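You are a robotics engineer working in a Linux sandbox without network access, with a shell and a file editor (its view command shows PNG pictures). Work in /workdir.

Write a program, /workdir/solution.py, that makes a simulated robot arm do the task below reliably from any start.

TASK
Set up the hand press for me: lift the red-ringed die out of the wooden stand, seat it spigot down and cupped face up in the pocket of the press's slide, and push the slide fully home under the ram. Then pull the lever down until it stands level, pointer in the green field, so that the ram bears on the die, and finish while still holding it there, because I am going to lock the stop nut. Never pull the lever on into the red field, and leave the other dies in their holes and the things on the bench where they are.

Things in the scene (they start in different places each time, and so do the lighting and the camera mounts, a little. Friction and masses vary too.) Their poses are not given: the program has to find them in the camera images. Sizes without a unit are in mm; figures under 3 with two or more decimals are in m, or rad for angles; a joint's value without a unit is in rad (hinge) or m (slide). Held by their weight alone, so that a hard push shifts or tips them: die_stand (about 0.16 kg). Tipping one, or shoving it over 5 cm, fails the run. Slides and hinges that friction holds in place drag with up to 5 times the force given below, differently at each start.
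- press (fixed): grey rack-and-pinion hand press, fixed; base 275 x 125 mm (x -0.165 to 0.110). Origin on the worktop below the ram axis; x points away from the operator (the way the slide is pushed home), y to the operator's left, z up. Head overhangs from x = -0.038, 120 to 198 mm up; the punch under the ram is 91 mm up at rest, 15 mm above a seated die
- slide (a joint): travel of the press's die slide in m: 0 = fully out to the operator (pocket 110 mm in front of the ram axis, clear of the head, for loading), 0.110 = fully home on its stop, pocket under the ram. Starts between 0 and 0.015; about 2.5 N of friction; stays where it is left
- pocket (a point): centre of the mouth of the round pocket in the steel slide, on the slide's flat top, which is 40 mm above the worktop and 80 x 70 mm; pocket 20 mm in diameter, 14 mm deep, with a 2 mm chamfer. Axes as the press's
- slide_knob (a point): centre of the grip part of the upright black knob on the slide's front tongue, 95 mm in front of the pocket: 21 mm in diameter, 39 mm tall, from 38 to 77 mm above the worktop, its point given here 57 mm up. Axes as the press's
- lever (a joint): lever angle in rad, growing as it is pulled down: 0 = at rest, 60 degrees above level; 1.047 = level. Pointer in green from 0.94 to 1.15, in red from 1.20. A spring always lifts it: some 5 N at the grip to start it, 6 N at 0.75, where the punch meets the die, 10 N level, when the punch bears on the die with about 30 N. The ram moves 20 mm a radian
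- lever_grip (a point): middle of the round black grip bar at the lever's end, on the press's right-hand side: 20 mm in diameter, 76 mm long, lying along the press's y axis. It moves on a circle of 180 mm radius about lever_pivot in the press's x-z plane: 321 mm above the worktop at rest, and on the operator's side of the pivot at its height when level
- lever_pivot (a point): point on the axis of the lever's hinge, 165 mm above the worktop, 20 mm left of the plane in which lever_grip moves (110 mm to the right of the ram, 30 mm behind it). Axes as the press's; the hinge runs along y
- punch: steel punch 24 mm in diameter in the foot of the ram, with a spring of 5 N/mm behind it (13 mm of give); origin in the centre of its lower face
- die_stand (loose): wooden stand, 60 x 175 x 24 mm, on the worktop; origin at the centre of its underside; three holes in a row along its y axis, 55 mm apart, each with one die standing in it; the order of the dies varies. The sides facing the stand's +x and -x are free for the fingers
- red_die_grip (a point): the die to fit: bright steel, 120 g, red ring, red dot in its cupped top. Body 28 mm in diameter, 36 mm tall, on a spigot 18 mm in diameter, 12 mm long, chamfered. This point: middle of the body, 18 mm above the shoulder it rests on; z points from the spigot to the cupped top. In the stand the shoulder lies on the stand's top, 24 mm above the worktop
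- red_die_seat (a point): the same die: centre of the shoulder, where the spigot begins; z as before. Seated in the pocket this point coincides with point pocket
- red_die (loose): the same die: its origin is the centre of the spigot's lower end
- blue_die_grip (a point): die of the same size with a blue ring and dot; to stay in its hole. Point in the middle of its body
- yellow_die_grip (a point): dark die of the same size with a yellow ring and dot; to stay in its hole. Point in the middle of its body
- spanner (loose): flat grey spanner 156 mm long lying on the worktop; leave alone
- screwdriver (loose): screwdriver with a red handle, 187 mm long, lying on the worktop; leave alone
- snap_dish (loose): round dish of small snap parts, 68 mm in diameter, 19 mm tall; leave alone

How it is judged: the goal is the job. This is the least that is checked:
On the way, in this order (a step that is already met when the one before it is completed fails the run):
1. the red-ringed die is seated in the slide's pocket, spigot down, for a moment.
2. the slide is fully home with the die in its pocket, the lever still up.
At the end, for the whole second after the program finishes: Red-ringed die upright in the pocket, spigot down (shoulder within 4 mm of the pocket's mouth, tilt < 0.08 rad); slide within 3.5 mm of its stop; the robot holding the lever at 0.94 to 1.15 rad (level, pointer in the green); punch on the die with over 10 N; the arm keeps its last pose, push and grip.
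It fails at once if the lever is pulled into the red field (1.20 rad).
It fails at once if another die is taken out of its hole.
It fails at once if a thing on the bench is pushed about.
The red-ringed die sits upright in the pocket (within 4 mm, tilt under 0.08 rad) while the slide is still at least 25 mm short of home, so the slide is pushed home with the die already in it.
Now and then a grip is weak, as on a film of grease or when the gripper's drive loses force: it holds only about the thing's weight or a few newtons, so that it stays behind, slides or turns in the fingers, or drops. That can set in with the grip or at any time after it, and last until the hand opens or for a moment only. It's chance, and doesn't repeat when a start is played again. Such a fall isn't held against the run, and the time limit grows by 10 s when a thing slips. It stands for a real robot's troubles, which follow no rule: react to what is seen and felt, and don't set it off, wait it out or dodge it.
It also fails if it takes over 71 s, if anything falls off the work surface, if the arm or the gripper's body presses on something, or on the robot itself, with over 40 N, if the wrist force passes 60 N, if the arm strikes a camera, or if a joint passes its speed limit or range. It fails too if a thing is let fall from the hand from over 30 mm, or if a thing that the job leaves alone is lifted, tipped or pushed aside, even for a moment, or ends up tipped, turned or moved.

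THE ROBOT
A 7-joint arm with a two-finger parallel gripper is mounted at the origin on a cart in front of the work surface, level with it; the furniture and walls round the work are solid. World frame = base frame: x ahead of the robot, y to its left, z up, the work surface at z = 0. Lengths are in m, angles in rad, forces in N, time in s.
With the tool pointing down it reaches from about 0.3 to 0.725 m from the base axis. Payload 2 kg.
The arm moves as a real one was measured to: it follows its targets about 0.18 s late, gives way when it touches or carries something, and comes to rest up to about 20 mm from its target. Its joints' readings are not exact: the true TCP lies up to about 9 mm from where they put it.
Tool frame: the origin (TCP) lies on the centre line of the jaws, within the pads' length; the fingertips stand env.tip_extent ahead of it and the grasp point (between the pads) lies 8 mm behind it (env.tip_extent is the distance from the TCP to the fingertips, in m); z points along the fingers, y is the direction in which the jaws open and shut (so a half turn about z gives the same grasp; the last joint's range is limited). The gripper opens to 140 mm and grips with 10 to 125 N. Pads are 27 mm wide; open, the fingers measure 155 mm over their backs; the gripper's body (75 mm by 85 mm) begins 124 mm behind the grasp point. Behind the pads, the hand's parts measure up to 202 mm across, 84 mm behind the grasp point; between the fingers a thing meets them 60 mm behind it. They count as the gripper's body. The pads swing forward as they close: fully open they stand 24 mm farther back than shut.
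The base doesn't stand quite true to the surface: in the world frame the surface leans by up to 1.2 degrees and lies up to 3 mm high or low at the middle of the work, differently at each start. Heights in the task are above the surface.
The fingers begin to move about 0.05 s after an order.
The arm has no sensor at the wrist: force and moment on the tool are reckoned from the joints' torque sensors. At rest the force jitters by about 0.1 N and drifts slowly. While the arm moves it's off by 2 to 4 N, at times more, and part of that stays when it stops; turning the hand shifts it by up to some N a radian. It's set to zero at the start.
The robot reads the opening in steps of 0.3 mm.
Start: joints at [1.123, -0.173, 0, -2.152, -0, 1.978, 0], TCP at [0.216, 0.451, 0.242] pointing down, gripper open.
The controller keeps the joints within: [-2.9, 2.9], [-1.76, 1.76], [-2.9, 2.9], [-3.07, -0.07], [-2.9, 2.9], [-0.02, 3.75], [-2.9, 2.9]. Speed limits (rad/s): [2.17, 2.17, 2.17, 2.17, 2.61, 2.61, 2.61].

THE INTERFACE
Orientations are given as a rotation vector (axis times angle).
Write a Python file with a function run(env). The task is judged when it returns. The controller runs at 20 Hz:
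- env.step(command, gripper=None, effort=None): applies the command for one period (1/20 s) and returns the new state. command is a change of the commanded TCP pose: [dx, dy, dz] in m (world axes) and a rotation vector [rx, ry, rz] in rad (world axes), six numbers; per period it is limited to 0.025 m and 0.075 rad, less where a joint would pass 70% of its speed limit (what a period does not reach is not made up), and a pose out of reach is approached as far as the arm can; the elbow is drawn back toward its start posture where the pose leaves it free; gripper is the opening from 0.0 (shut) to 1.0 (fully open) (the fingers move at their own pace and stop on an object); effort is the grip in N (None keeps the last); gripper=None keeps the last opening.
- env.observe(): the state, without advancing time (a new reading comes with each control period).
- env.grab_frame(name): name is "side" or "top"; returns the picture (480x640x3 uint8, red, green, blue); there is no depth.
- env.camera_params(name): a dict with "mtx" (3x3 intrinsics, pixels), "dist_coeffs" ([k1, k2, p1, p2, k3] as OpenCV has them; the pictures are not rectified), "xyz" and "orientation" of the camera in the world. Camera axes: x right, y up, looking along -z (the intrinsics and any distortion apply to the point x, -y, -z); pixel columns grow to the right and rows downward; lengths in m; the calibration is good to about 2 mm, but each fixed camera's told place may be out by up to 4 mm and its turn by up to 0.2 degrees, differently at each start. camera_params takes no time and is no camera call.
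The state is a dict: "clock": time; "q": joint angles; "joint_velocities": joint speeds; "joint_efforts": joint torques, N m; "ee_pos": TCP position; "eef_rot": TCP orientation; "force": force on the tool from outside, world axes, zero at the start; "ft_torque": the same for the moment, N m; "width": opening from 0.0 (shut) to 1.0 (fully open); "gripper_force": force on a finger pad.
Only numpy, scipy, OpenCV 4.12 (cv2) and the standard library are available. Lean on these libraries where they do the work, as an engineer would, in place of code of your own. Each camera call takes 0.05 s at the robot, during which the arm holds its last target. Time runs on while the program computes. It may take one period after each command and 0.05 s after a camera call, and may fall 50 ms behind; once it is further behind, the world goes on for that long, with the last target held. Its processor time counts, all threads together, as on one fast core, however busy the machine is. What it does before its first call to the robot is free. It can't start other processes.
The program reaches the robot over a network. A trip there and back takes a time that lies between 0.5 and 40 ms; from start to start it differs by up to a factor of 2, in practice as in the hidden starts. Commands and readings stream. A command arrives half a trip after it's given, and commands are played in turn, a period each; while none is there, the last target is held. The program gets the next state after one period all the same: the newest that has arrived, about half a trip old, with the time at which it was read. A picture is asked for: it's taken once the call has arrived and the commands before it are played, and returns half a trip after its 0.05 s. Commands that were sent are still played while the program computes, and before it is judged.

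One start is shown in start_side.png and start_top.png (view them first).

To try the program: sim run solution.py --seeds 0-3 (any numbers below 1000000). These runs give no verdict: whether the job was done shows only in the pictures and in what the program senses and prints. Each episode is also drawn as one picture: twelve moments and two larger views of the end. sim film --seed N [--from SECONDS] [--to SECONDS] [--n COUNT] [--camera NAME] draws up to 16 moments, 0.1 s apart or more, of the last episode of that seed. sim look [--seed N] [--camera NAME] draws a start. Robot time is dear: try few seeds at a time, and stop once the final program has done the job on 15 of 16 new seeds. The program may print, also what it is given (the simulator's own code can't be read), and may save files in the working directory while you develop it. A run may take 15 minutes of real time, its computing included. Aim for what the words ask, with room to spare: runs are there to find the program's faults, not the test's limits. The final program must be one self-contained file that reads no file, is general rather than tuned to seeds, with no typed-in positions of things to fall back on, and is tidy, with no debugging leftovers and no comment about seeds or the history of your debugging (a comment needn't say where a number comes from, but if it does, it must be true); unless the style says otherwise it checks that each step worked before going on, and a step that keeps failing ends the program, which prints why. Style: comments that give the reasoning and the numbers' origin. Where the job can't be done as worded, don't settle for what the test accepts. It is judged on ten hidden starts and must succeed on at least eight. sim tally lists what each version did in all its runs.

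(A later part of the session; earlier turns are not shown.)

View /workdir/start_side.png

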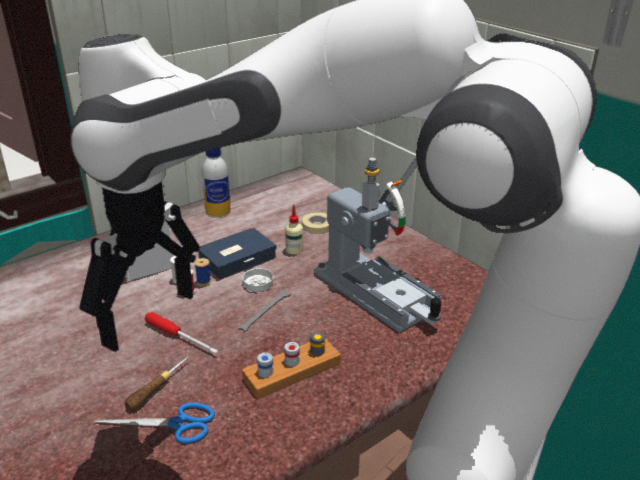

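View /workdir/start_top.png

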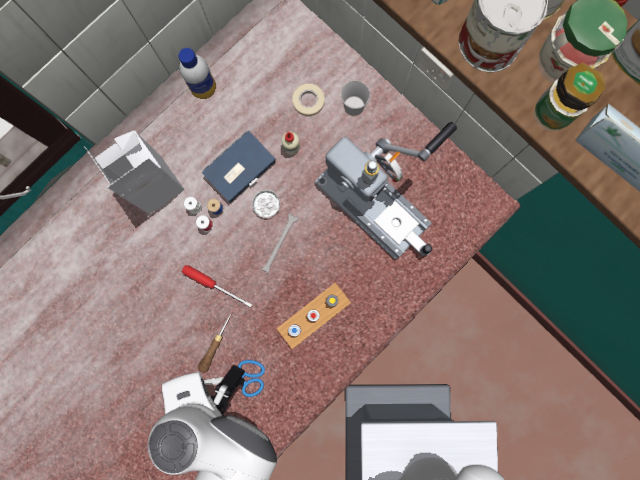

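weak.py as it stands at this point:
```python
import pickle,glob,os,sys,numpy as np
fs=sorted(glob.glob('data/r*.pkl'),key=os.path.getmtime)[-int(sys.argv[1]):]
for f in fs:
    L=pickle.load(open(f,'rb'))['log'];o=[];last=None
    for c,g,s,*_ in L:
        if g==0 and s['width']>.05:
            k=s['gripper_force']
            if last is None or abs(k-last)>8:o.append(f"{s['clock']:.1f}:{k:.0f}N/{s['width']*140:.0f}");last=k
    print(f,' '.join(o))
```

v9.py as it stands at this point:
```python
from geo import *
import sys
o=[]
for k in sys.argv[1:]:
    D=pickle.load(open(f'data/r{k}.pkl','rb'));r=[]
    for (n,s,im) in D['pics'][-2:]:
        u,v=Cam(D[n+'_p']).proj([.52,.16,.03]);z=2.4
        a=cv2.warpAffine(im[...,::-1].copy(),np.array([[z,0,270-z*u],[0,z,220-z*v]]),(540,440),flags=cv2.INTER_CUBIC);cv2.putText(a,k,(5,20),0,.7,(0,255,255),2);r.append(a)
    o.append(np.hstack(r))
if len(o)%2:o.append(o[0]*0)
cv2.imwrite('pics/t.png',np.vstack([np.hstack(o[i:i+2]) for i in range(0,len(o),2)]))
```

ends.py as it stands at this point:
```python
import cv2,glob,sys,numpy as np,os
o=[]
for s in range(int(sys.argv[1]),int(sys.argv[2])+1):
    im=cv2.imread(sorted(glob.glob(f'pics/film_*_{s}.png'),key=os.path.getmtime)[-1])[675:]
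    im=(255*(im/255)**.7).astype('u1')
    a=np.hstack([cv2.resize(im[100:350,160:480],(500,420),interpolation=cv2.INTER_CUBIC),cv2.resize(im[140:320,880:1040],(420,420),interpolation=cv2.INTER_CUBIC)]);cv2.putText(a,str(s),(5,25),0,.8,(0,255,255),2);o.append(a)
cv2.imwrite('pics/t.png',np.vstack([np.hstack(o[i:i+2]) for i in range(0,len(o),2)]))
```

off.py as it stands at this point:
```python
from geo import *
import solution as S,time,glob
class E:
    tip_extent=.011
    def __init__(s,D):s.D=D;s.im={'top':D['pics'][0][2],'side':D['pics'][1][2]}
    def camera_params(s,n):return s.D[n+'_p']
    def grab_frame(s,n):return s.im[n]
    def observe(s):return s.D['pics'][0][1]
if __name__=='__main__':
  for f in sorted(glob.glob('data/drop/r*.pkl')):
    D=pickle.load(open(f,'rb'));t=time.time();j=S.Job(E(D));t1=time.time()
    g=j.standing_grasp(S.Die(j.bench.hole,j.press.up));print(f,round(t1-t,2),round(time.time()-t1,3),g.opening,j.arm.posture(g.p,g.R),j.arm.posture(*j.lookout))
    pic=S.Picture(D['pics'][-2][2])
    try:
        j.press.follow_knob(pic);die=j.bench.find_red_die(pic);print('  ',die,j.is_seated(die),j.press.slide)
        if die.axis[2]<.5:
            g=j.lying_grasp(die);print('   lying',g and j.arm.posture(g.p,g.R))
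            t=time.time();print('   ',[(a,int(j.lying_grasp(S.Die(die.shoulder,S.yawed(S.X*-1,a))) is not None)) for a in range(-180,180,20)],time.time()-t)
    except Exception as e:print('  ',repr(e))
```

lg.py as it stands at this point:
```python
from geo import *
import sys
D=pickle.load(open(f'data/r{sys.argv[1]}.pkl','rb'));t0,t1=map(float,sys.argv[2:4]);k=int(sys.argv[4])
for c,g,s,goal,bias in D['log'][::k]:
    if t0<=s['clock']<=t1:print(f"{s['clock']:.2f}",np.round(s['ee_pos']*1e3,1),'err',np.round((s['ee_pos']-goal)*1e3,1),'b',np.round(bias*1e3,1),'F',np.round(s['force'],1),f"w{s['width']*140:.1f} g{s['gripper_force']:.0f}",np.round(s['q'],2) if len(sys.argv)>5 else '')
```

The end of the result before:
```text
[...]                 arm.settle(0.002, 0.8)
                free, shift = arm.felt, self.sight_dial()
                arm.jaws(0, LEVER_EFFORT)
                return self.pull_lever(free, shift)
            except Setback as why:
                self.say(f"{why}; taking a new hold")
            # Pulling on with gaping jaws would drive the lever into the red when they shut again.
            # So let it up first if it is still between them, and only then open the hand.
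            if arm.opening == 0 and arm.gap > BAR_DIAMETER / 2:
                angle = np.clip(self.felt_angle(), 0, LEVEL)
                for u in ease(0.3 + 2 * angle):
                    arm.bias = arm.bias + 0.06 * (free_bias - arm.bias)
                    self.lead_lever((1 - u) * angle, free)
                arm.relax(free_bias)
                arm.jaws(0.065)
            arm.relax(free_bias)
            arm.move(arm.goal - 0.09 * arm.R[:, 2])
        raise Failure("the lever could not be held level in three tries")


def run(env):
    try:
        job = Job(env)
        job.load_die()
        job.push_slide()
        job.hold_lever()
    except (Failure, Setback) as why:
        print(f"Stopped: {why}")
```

```bash
cd /workdir; cat solution.py wrap.py inj.py > dev.py; sim run dev.py --seeds 23-26; python3 weak.py 4
```

```text
seed 23: ran (15.82 s, 0.17 s of it while the program computed)
  peaks (forces smoothed over 0.04 s; joint_speed as a share of its limit): {'wrist_N': 3.56, 'joint_speed': 0.72}
  printed:
    key 19455
    drop at 3.79
     10.4 s  the die is not between the fingers; looking for the die
    Stopped: the red die is lost: it is not to be seen from above
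seed 24: ran (46.51 s, 0.1 s of it while the program computed)
  peaks (forces smoothed over 0.04 s; joint_speed as a share of its limit): {'wrist_N': 19.69, 'joint_speed': 0.51}
  printed:
    key 97541
    drop at 1.91
      8.0 s  the die is not between the fingers; looking for the die
     30.3 s  the red die is seated
     34.2 s  the slide is home (seen +0.5 mm from its stop)
     44.9 s  holding the lever at 1.03 rad by its pointer (hand: 1.04 rad, 13 N)
seed 25: ran (48.22 s, 0.23 s of it while the program computed)
  peaks (forces smoothed over 0.04 s; joint_speed as a share of its limit): {'wrist_N': 20.36, 'joint_speed': 0.63}
  printed:
    key 46382
    drop at 2.03
      9.4 s  the die is not between the fingers; looking for the die
     32.5 s  the red die is seated
     36.8 s  the slide is home (seen +0.5 mm from its stop)
     46.7 s  holding the lever at 1.04 rad by its pointer (hand: 1.06 rad, 14 N)
seed 26: ran (64.03 s, 0.11 s of it while the program computed)
  peaks (forces smoothed over 0.04 s; joint_speed as a share of its limit): {'wrist_N': 20.92, 'joint_speed': 0.72}
  printed:
    key 47571
    drop at 2.91
     10.7 s  the die is not between the fingers; looking for the die
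     14.3 s  the die lies awkwardly; laying it in the open first
     48.4 s  the red die is seated
     52.5 s  the slide is home (seen -0.5 mm from its stop)
     62.5 s  holding the lever at 1.03 rad by its pointer (hand: 1.02 rad, 14 N)
seed 23 drawn, picture: /workdir/pics/film_76_23.png
seed 24 drawn, picture: /workdir/pics/film_76_24.png
seed 25 drawn, picture: /workdir/pics/film_76_25.png
seed 26 drawn, picture: /workdir/pics/film_76_26.png
4 run
data/r19455.pkl 6.0:0N/60 6.2:59N/25 6.4:32N/26 6.8:23N/27 10.3:0N/31
data/r97541.pkl 5.4:0N/60 5.6:59N/25 7.9:0N/31 17.2:61N/24 29.2:0N/50 38.6:39N/19
data/r46382.pkl 6.7:0N/60 6.9:59N/25 9.3:0N/31 19.0:61N/24 31.4:0N/50 40.9:39N/19
data/r47571.pkl 7.1:0N/60 7.3:59N/25 10.6:0N/31 22.2:25N/26 22.3:61N/25 34.5:0N/46 34.7:61N/24 47.2:0N/50 56.8:40N/19
```

```bash
cd /workdir; python3 v9.py 19455 47571
```

View /workdir/pics/t.png

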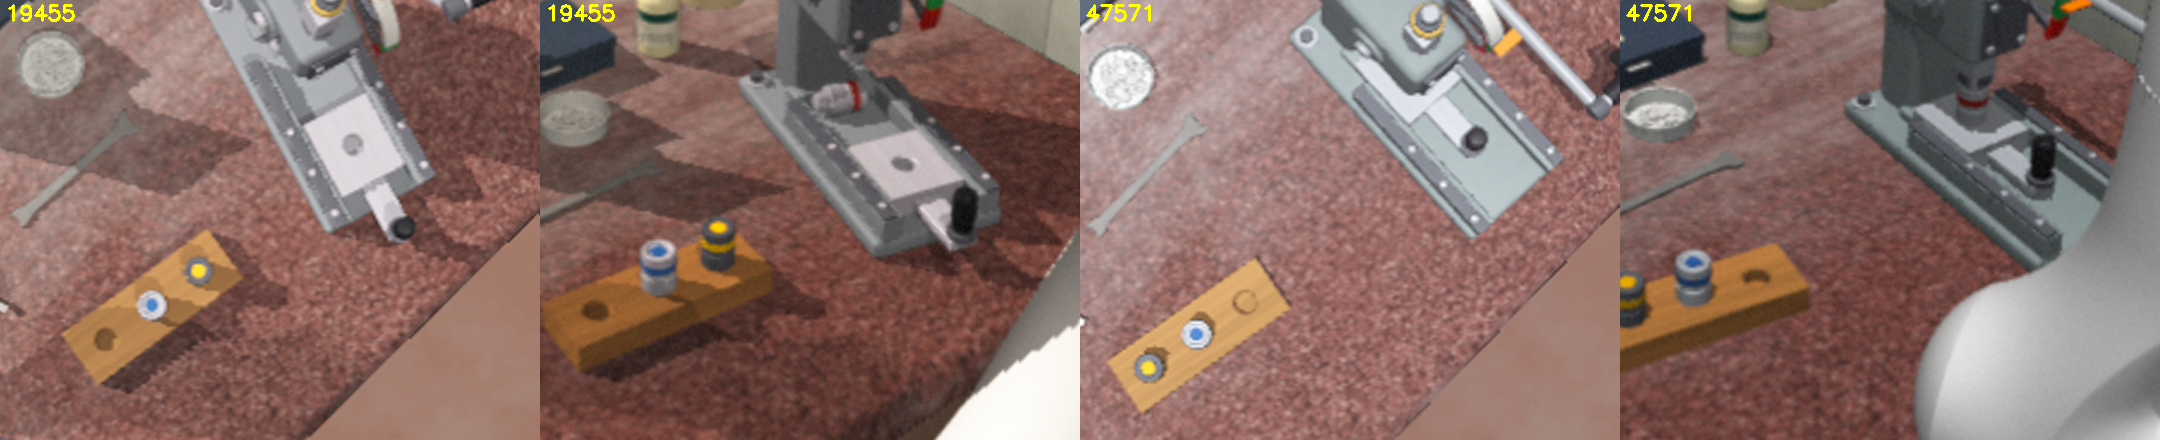

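```bash
cd /workdir; sim run solution.py --seeds 208-215 | grep -v -e drawn -e printed; python3 ends.py 208 215; sim tally solution.py | tail -15
```

View /workdir/pics/t.png

```text
seed 208: ran (34.83 s)
  peaks (forces smoothed over 0.04 s; joint_speed as a share of its limit): {'wrist_N': 22.97, 'joint_speed': 0.71}
     18.5 s  the red die is seated
     22.5 s  the slide is home (seen +1.0 mm from its stop)
     33.4 s  holding the lever at 1.05 rad by its pointer (hand: 1.07 rad, 14 N)
seed 209: ran (12.53 s, 0.08 s of it while the program computed)
  peaks (forces smoothed over 0.04 s; joint_speed as a share of its limit): {'wrist_N': 16.74, 'joint_speed': 0.51}
      7.4 s  the die is not between the fingers; looking for the die
    Stopped: the red die is lost: it is not to be seen from above
seed 210: ran (32.97 s, 0.14 s of it while the program computed)
  peaks (forces smoothed over 0.04 s; joint_speed as a share of its limit): {'wrist_N': 24.13, 'joint_speed': 0.72}
     16.8 s  the red die is seated
     20.7 s  the slide is home (seen -0.0 mm from its stop)
     31.6 s  holding the lever at 1.04 rad by its pointer (hand: 1.05 rad, 14 N)
seed 211: ran (35.06 s, 0.07 s of it while the program computed)
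  peaks (forces smoothed over 0.04 s; joint_speed as a share of its limit): {'wrist_N': 20.47, 'joint_speed': 0.72}
     19.0 s  the red die is seated
     23.2 s  the slide is home (seen +0.7 mm from its stop)
     33.7 s  holding the lever at 1.03 rad by its pointer (hand: 1.04 rad, 13 N)
seed 212: ran (62.42 s, 0.06 s of it while the program computed)
  peaks (forces smoothed over 0.04 s; joint_speed as a share of its limit): {'wrist_N': 20.68, 'joint_speed': 0.72}
     19.1 s  the die is not in the pocket; looking for the die
     46.2 s  the red die is seated
     50.3 s  the slide is home (seen -0.0 mm from its stop)
     61.0 s  holding the lever at 1.03 rad by its pointer (hand: 1.03 rad, 14 N)
seed 213: ran (33.25 s)
  peaks (forces smoothed over 0.04 s; joint_speed as a share of its limit): {'wrist_N': 22.57, 'joint_speed': 0.72}
     18.3 s  the red die is seated
     22.1 s  the slide is home (seen +0.5 mm from its stop)
     31.9 s  holding the lever at 1.02 rad by its pointer (hand: 1.05 rad, 12 N)
seed 214: ran (34.68 s)
  peaks (forces smoothed over 0.04 s; joint_speed as a share of its limit): {'wrist_N': 19.01, 'joint_speed': 0.72}
     18.8 s  the red die is seated
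     22.6 s  the slide is home (seen -0.3 mm from its stop)
     33.3 s  holding the lever at 1.03 rad by its pointer (hand: 1.03 rad, 15 N)
seed 215: ran (12.32 s, 0.07 s of it while the program computed)
  peaks (forces smoothed over 0.04 s; joint_speed as a share of its limit): {'wrist_N': 16.37, 'joint_speed': 0.51}
      7.5 s  the die is not between the fingers; looking for the die
    Stopped: the red die is lost: it is not to be seen from above
8 run
version 1, cap.py: 6 runs, on seeds 0-5; peak wrist force 0 N, highest fall 0 mm, largest shift of a thing to be left alone 0 mm
version 2, exp.py: 1 runs, on seeds 0; peak wrist force 3 N, highest fall 0 mm, largest shift of a thing to be left alone 0 mm
version 3, dev.py: 2 runs, on seeds 0-1; peak wrist force 49 N, highest fall 0 mm, largest shift of a thing to be left alone 2 mm
version 4, dev.py: 4 runs, on seeds 1-4; peak wrist force 30 N, highest fall 0 mm, largest shift of a thing to be left alone 4 mm
version 5, dev.py: 8 runs, on seeds 10-17; peak wrist force 8 N, highest fall 65 mm, largest shift of a thing to be left alone 4 mm
version 6, dev.py: 4 runs, on seeds 20-23; peak wrist force 22 N, highest fall 65 mm, largest shift of a thing to be left alone 4 mm
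version 7, dev.py: 3 runs, on seeds 30-32; peak wrist force 27 N, highest fall 0 mm, largest shift of a thing to be left alone 3 mm
version 8, cap.py: 36 runs, on seeds 100-135; peak wrist force 0 N, highest fall 0 mm, largest shift of a thing to be left alone 0 mm
version 9, solution.py as it stands: 16 runs, on seeds 200-215; peak wrist force 24 N, highest fall 2 mm, largest shift of a thing to be left alone 386 mm
version 10, dev.py: 4 runs, on seeds 23-26; peak wrist force 21 N, highest fall 48 mm, largest shift of a thing to be left alone 14 mm
```

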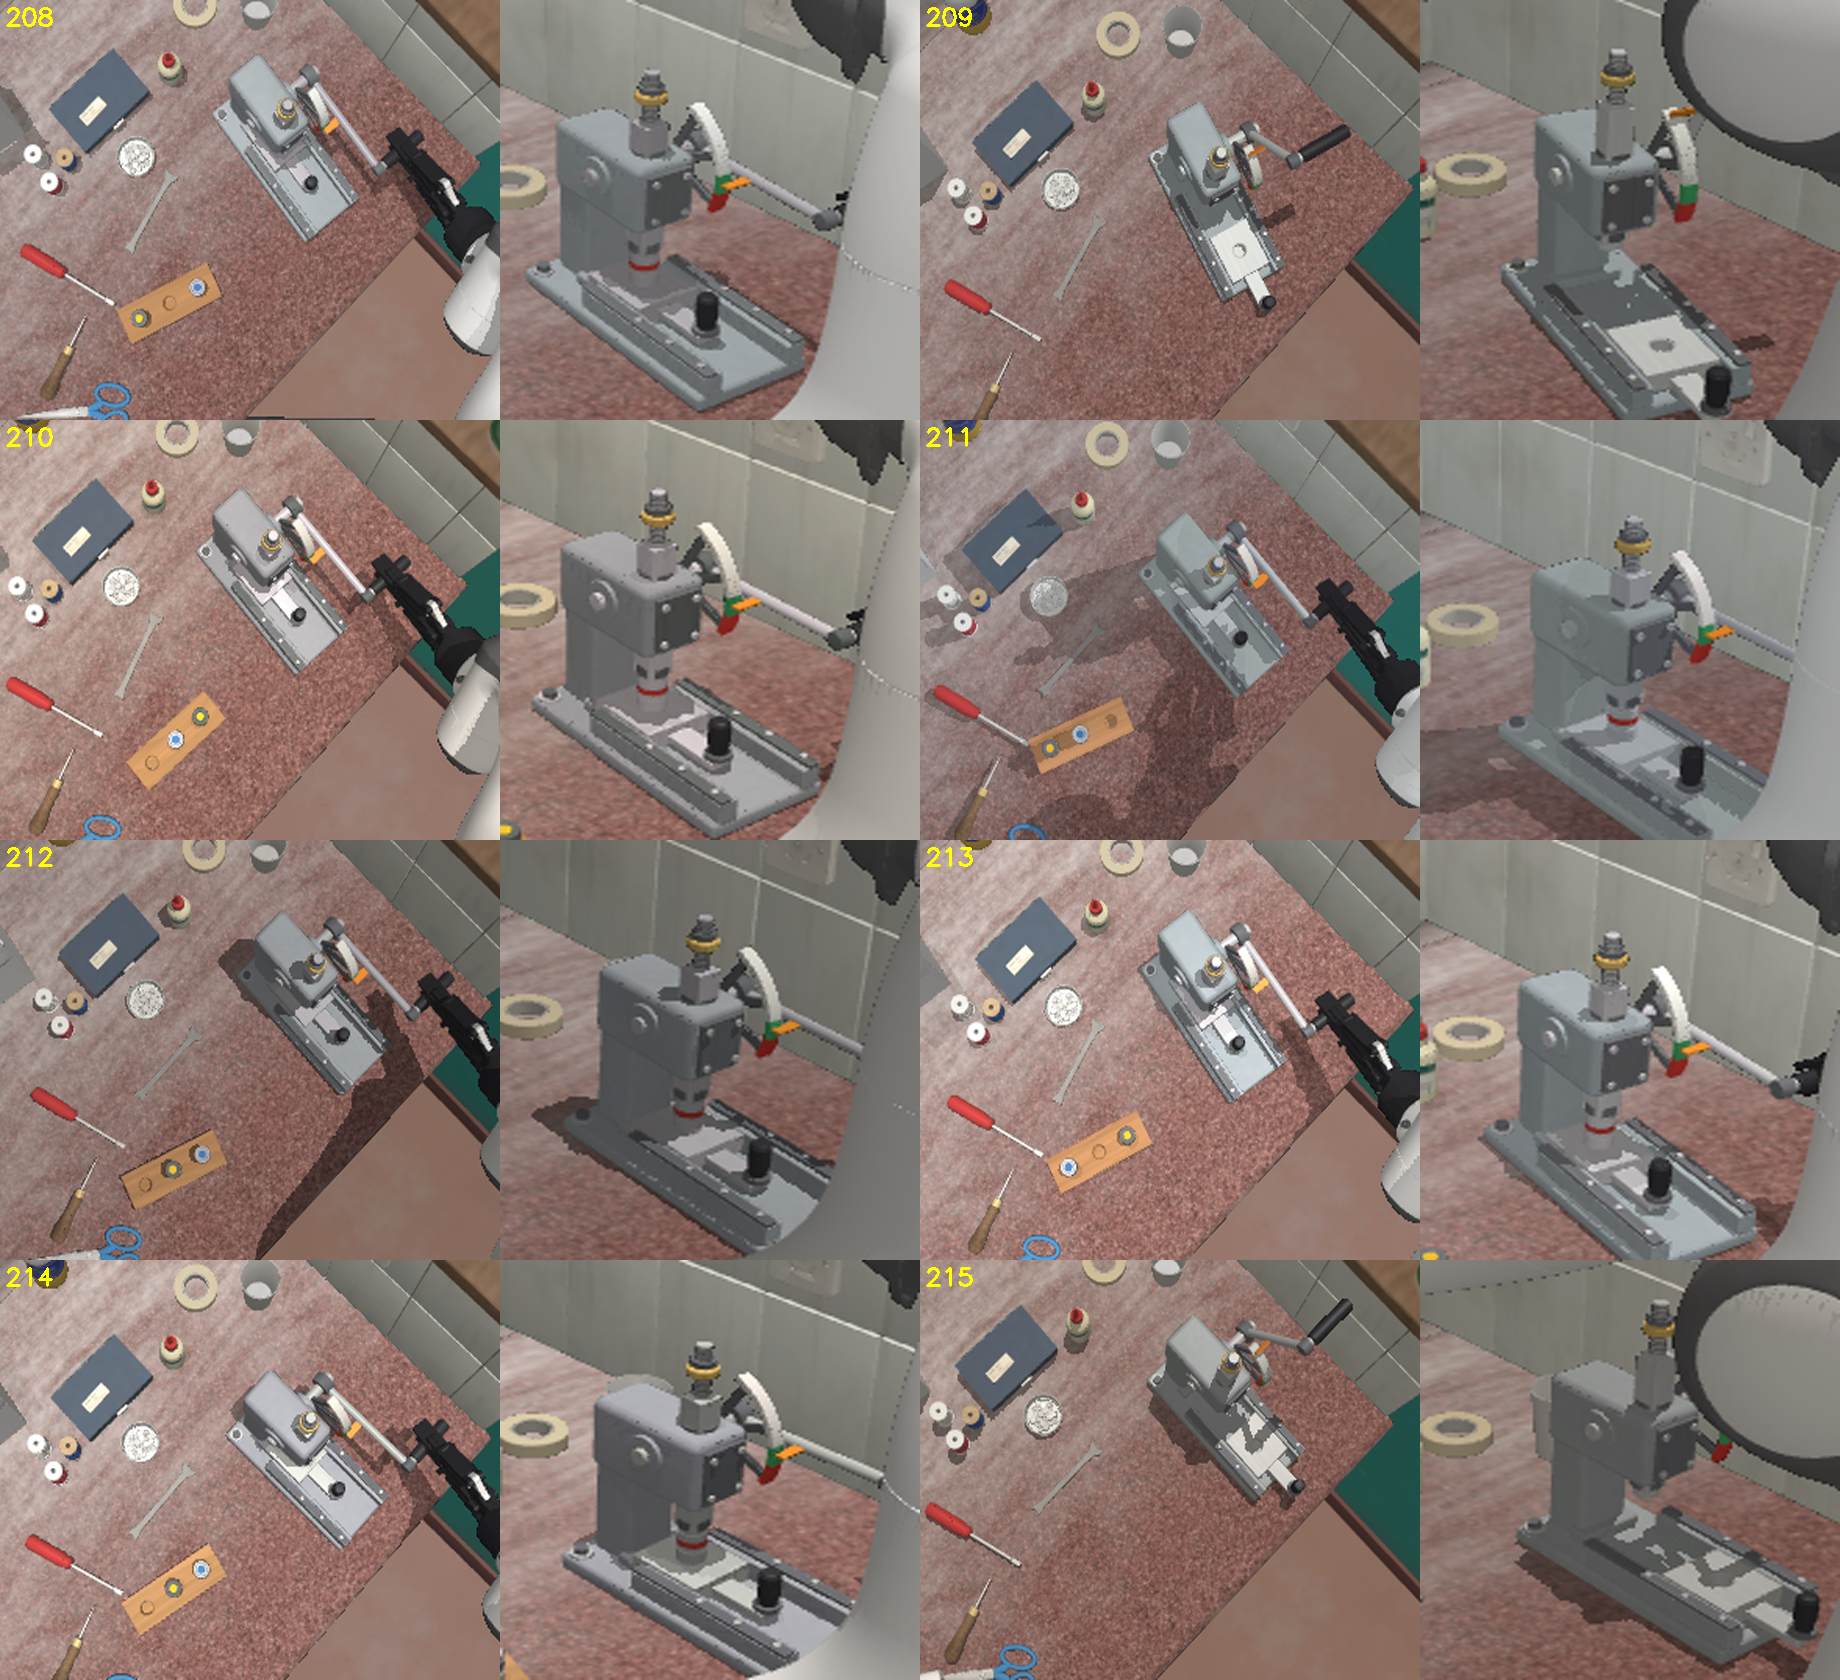

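```bash
cd /workdir; sim film --seed 209 --from 4.5 --to 10.5 --n 16 --camera side; sim film --seed 212 --from 5 --to 20 --n 16 --camera side
```

```text
picture: /workdir/pics/part_1_209.png
picture: /workdir/pics/part_2_212.png
```

View /workdir/pics/part_1_209.png

View /workdir/pics/part_2_212.png

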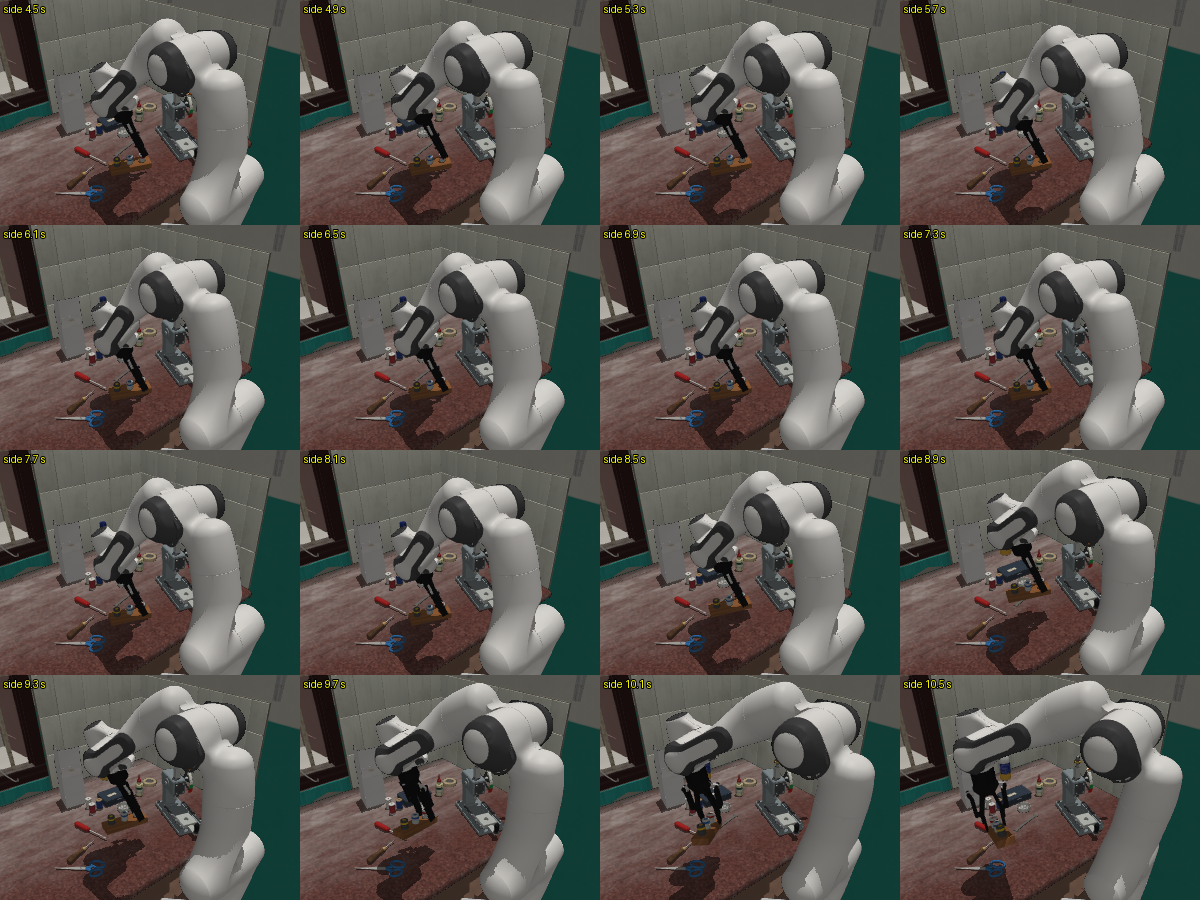

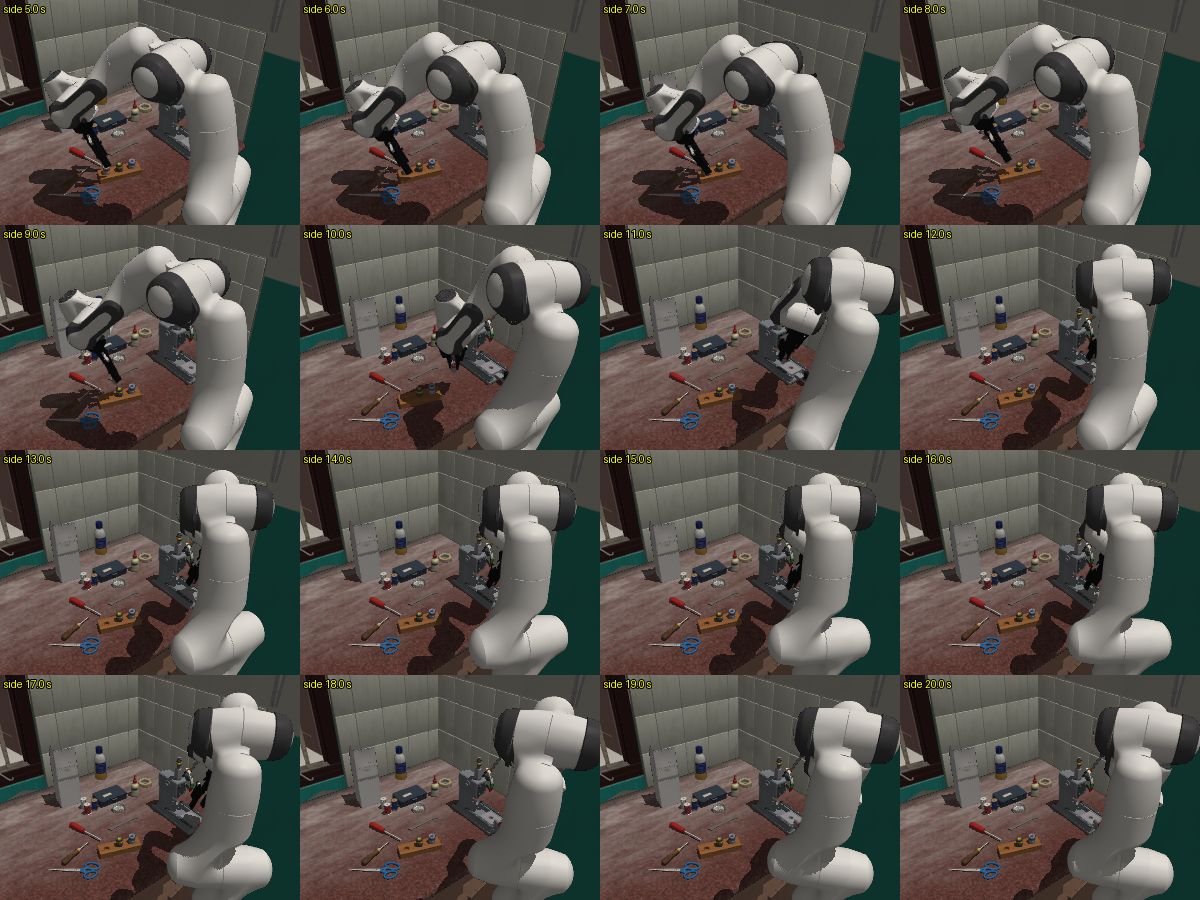

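```bash
cd /workdir; cat > tail.py <<'E'

def _run(env):
    job=Job(env); die=Die(job.bench.hole,job.press.up); job.hover(job.standing_grasp(die)); job.sight_fingers(); print(job.offset,job.side_shift,job.press.up)
    try:
        job.pick(die); job.seat(); print(job.offset); job.go_behind_knob(); job.check_seated()
    except Setback as w:
        job.say(w)
E
cat solution.py wrap.py tail.py > dev.py; for s in 209 215 212; do sim run dev.py --seeds $s | grep -v -e drawn -e printed & done; wait
```

```text
seed 209: ran (8.72 s)
  peaks (forces smoothed over 0.04 s; joint_speed as a share of its limit): {'wrist_N': 14.89, 'joint_speed': 0.5}
    key 33768
    [ 0.0097  0.0011 -0.0153] [-1.1871  4.0794] [0.0152 0.0062 0.9999]
      7.2 s  the die is not between the fingers
1 run
seed 215: ran (8.87 s)
  peaks (forces smoothed over 0.04 s; joint_speed as a share of its limit): {'wrist_N': 16.97, 'joint_speed': 0.51}
    key 41158
    [ 0.0071 -0.003  -0.0192] [-1.3968  4.3073] [0.0146 0.01   0.9998]
      7.4 s  the die is not between the fingers
1 run
seed 212: ran (20.65 s)
  peaks (forces smoothed over 0.04 s; joint_speed as a share of its limit): {'wrist_N': 6.06, 'joint_speed': 0.72}
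    key 56953
    [ 0.0054 -0.0017  0.0066] [1.0054 1.1949] [-0.0124  0.0058  0.9999]
    [ 0.0054 -0.0017  0.0066]
     19.1 s  the die is not in the pocket
1 run
```

```bash
cd /workdir; cat > o6.py <<'E'
from off import *
o=[]
for k in(33768,41158,56953):
    D=pickle.load(open(f'data/r{k}.pkl','rb'));e=E(D);j=S.Job(e);r=[]
    for n,s,im in D['pics'][2:4]:
        j.arm._read(s);e.im[n]=im;c=getattr(j,n);kn=np.zeros(2) if n=='top' else j.side_shift;tip=.011-.024*s['width']**2.5
        print(k,n,c.finger_shift(j.arm.p,j.arm.R,j.arm.gap,tip,kn))
        u,v=c.project(j.arm.p)+kn;M=np.array([[6,0,250-6*u],[0,6,200-6*v]]);a=cv2.warpAffine((255*(im[...,::-1]/255)**.6).astype('u1'),M,(500,500),flags=cv2.INTER_CUBIC)
        for sg in(1,-1):
            P=np.array([[x,sg*y,z] for x in(-.0135,.0135) for y in(.031,.037) for z in(tip,tip-.065)])@j.arm.R.T+j.arm.p
            cv2.polylines(a,[cv2.convexHull(((c.project(P)+kn)*6+M[:,2]).astype('i4'))],True,(0,255,0))
        r.append(a)
    for n,s,im in (D['pics'][4],D['pics'][-2]):
        u,v=getattr(j,n).project(s['ee_pos'] if k!=56953 else j.press.pocket());r.append(cv2.warpAffine(im[...,::-1].copy(),np.array([[5,0,250-5*u],[0,5,250-5*v]]),(500,500),flags=cv2.INTER_CUBIC))
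    o.append(np.hstack(r))
cv2.imwrite('pics/t.png',np.vstack(o))
E
python3 o6.py; python3 lg.py 56953 11 16 3
```

View /workdir/pics/t.png

```text
33768 top [0.5  4.25]
33768 side [-0.25 -3.25]
41158 top [-2.    3.25]
41158 side [-1.75 -5.75]
56953 top [-0.75  2.5 ]
56953 side [-1.25  4.75]
11.02 [570.3  62.1 123.5] err [-24.3  20.8   0. ] b [ 1.9 -3.1  6.4] F [ 1.4  1.1 -0.7] w24.8 g60 
11.17 [579.6  50.  125.8] err [-19.7  15.8   2.2] b [ 3.3 -3.7  6.3] F [ 0.8 -0.5 -2. ] w24.8 g59 
11.32 [590.2  41.2 129.6] err [-11.7  10.9   5.9] b [ 4.7 -4.3  5.8] F [ 0.6 -0.8 -0.1] w24.8 g60 
11.47 [595.6  35.6 128.4] err [-6.8  6.   5.4] b [ 5.8 -5.2  4.8] F [ 1.5 -0.7 -0.5] w24.8 g60 
11.62 [596.9  31.5 124.3] err [-5.6  2.   8.5] b [ 6.9 -5.9  4.1] F [ 0.4 -0.4 -0.8] w24.8 g60 
11.77 [597.4  30.8 119.5] err [-5.1  1.3 12.7] b [ 7.9 -6.2  4.1] F [ 0.4  0.7 -0.2] w24.8 g60 
11.92 [596.8  31.5 112.1] err [-5.7  2.   7.4] b [ 8.5 -6.4  3.9] F [ 1.3 -0.9 -2.1] w24.8 g59 
12.07 [595.7  31.7 104.5] err [-6.9  2.2 -0.2] b [ 9.6 -6.7  3.5] F [ 1.2  0.5 -0.8] w24.8 g60 
12.22 [597.   31.9 101.3] err [-5.6  2.4 -3.3] b [11.1 -7.2  3.9] F [ 1.3  1.  -1.6] w24.8 g60 
12.37 [600.7  31.1 100.9] err [-1.9  1.6 -3.8] b [12.  -7.7  4.6] F [ 1.1  1.  -1.4] w24.8 g60 
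12.52 [602.2  30.  100.7] err [-0.4  0.5 -4. ] b [12.3 -8.   5.4] F [-0.1  0.7 -0.3] w24.8 g59 
12.67 [603.8  27.3 101.4] err [ 1.2 -2.2 -3.2] b [12.2 -7.9  6.2] F [ 0.1  0.9 -1. ] w24.8 g59 
12.82 [603.8  27.9 102.7] err [ 1.2 -1.6 -2. ] b [12.  -7.4  6.8] F [ 0.8  0.9 -0.8] w24.8 g59 
12.97 [603.7  31.3 103.9] err [ 1.1  1.9 -0.8] b [11.7 -7.3  7.1] F [ 1.  -0.1 -1.3] w24.8 g59 
13.20 [605.2  32.3 104.3] err [2.6 2.8 1. ] b [11.4 -7.9  7.3] F [-0.8  0.7 -1.4] w24.8 g59 
13.35 [605.1  31.  103.2] err [2.4 1.5 5.6] b [10.8 -8.3  7.4] F [0.9 0.7 0. ] w24.8 g59 
13.50 [603.   29.8  99.9] err [0.3 0.4 6.9] b [10.5 -8.5  7.5] F [ 0.3 -0.5  0.6] w24.8 g59 
13.65 [600.8  29.9  96.4] err [-1.9  0.5  3.8] b [10.6 -8.6  7.4] F [ 0.9  0.3 -0.2] w24.8 g60 
13.80 [600.5  30.2  94.3] err [-2.3  0.8  1.7] b [11.  -8.7  6.9] F [ 1.1  0.7 -0.7] w24.8 g60 
13.95 [602.2  30.1  92.9] err [-0.6  0.7  0.3] b [11.3 -8.9  6.6] F [-0.5  0.1  1.1] w24.8 g60 
14.10 [602.4  30.6  92. ] err [-0.4  1.2  1.8] b [11.4 -9.1  6.6] F [ 0.4  0.  -0.4] w24.8 g60 
14.25 [602.3  29.7  91.3] err [-0.5  0.4  4.9] b [11.5 -9.3  6.6] F [ 1.   0.4 -0. ] w24.8 g60 
14.40 [603.   29.4  89.2] err [0.2 0.  6.6] b [11.5 -9.3  6.6] F [ 1.4 -0.2  0.9] w24.8 g60 
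14.55 [603.2  30.   85.3] err [0.3 0.6 6.4] b [11.5 -9.3  6.6] F [-0.7  0.7  0.2] w24.8 g60 
14.70 [603.1  30.2  80.9] err [0.2 0.9 5.7] b [11.4 -9.4  6.6] F [-1.1  0.8  3.9] w24.8 g60 
14.85 [604.7  30.3  81.1] err [1.7 1.  9.6] b [11.3 -9.6  6.6] F [-0.9  0.2  3. ] w24.8 g60 
15.00 [605.1  30.3  80.9] err [ 2.   1.  13.2] b [10.9 -9.8  6.6] F [-0.6  0.5  6.5] w24.8 g60 
15.15 [605.6  30.5  81. ] err [0.5 0.2 0.1] b [11.4 -8.9  6.6] F [-0.1  0.6  5.5] w24.8 g60 
15.30 [606.4  31.1  81.7] err [1.3 0.8 0.8] b [11.4 -8.9  6.6] F [-0.2  1.7 -0.4] w24.8 g60 
15.53 [606.4  32.4  81.7] err [1.3 2.1 0.8] b [11.4 -8.9  6.6] F [-0.1  0.2  0.5] w38.8 g0 
15.68 [606.8  31.6  81.9] err [1.7 1.3 1.1] b [11.4 -8.9  6.6] F [0.3 0.5 0.8] w49.9 g0 
15.83 [606.7  31.   81.7] err [ 2.6  1.6 -2.8] b [11.2 -9.1  6.5] F [1.  1.  0.2] w49.9 g0 
15.98 [607.   30.4  83.1] err [  7.6   5.  -18.1] b [10.8 -9.2  6.3] F [ 0.7  0.5 -0.1] w49.9 g0
```

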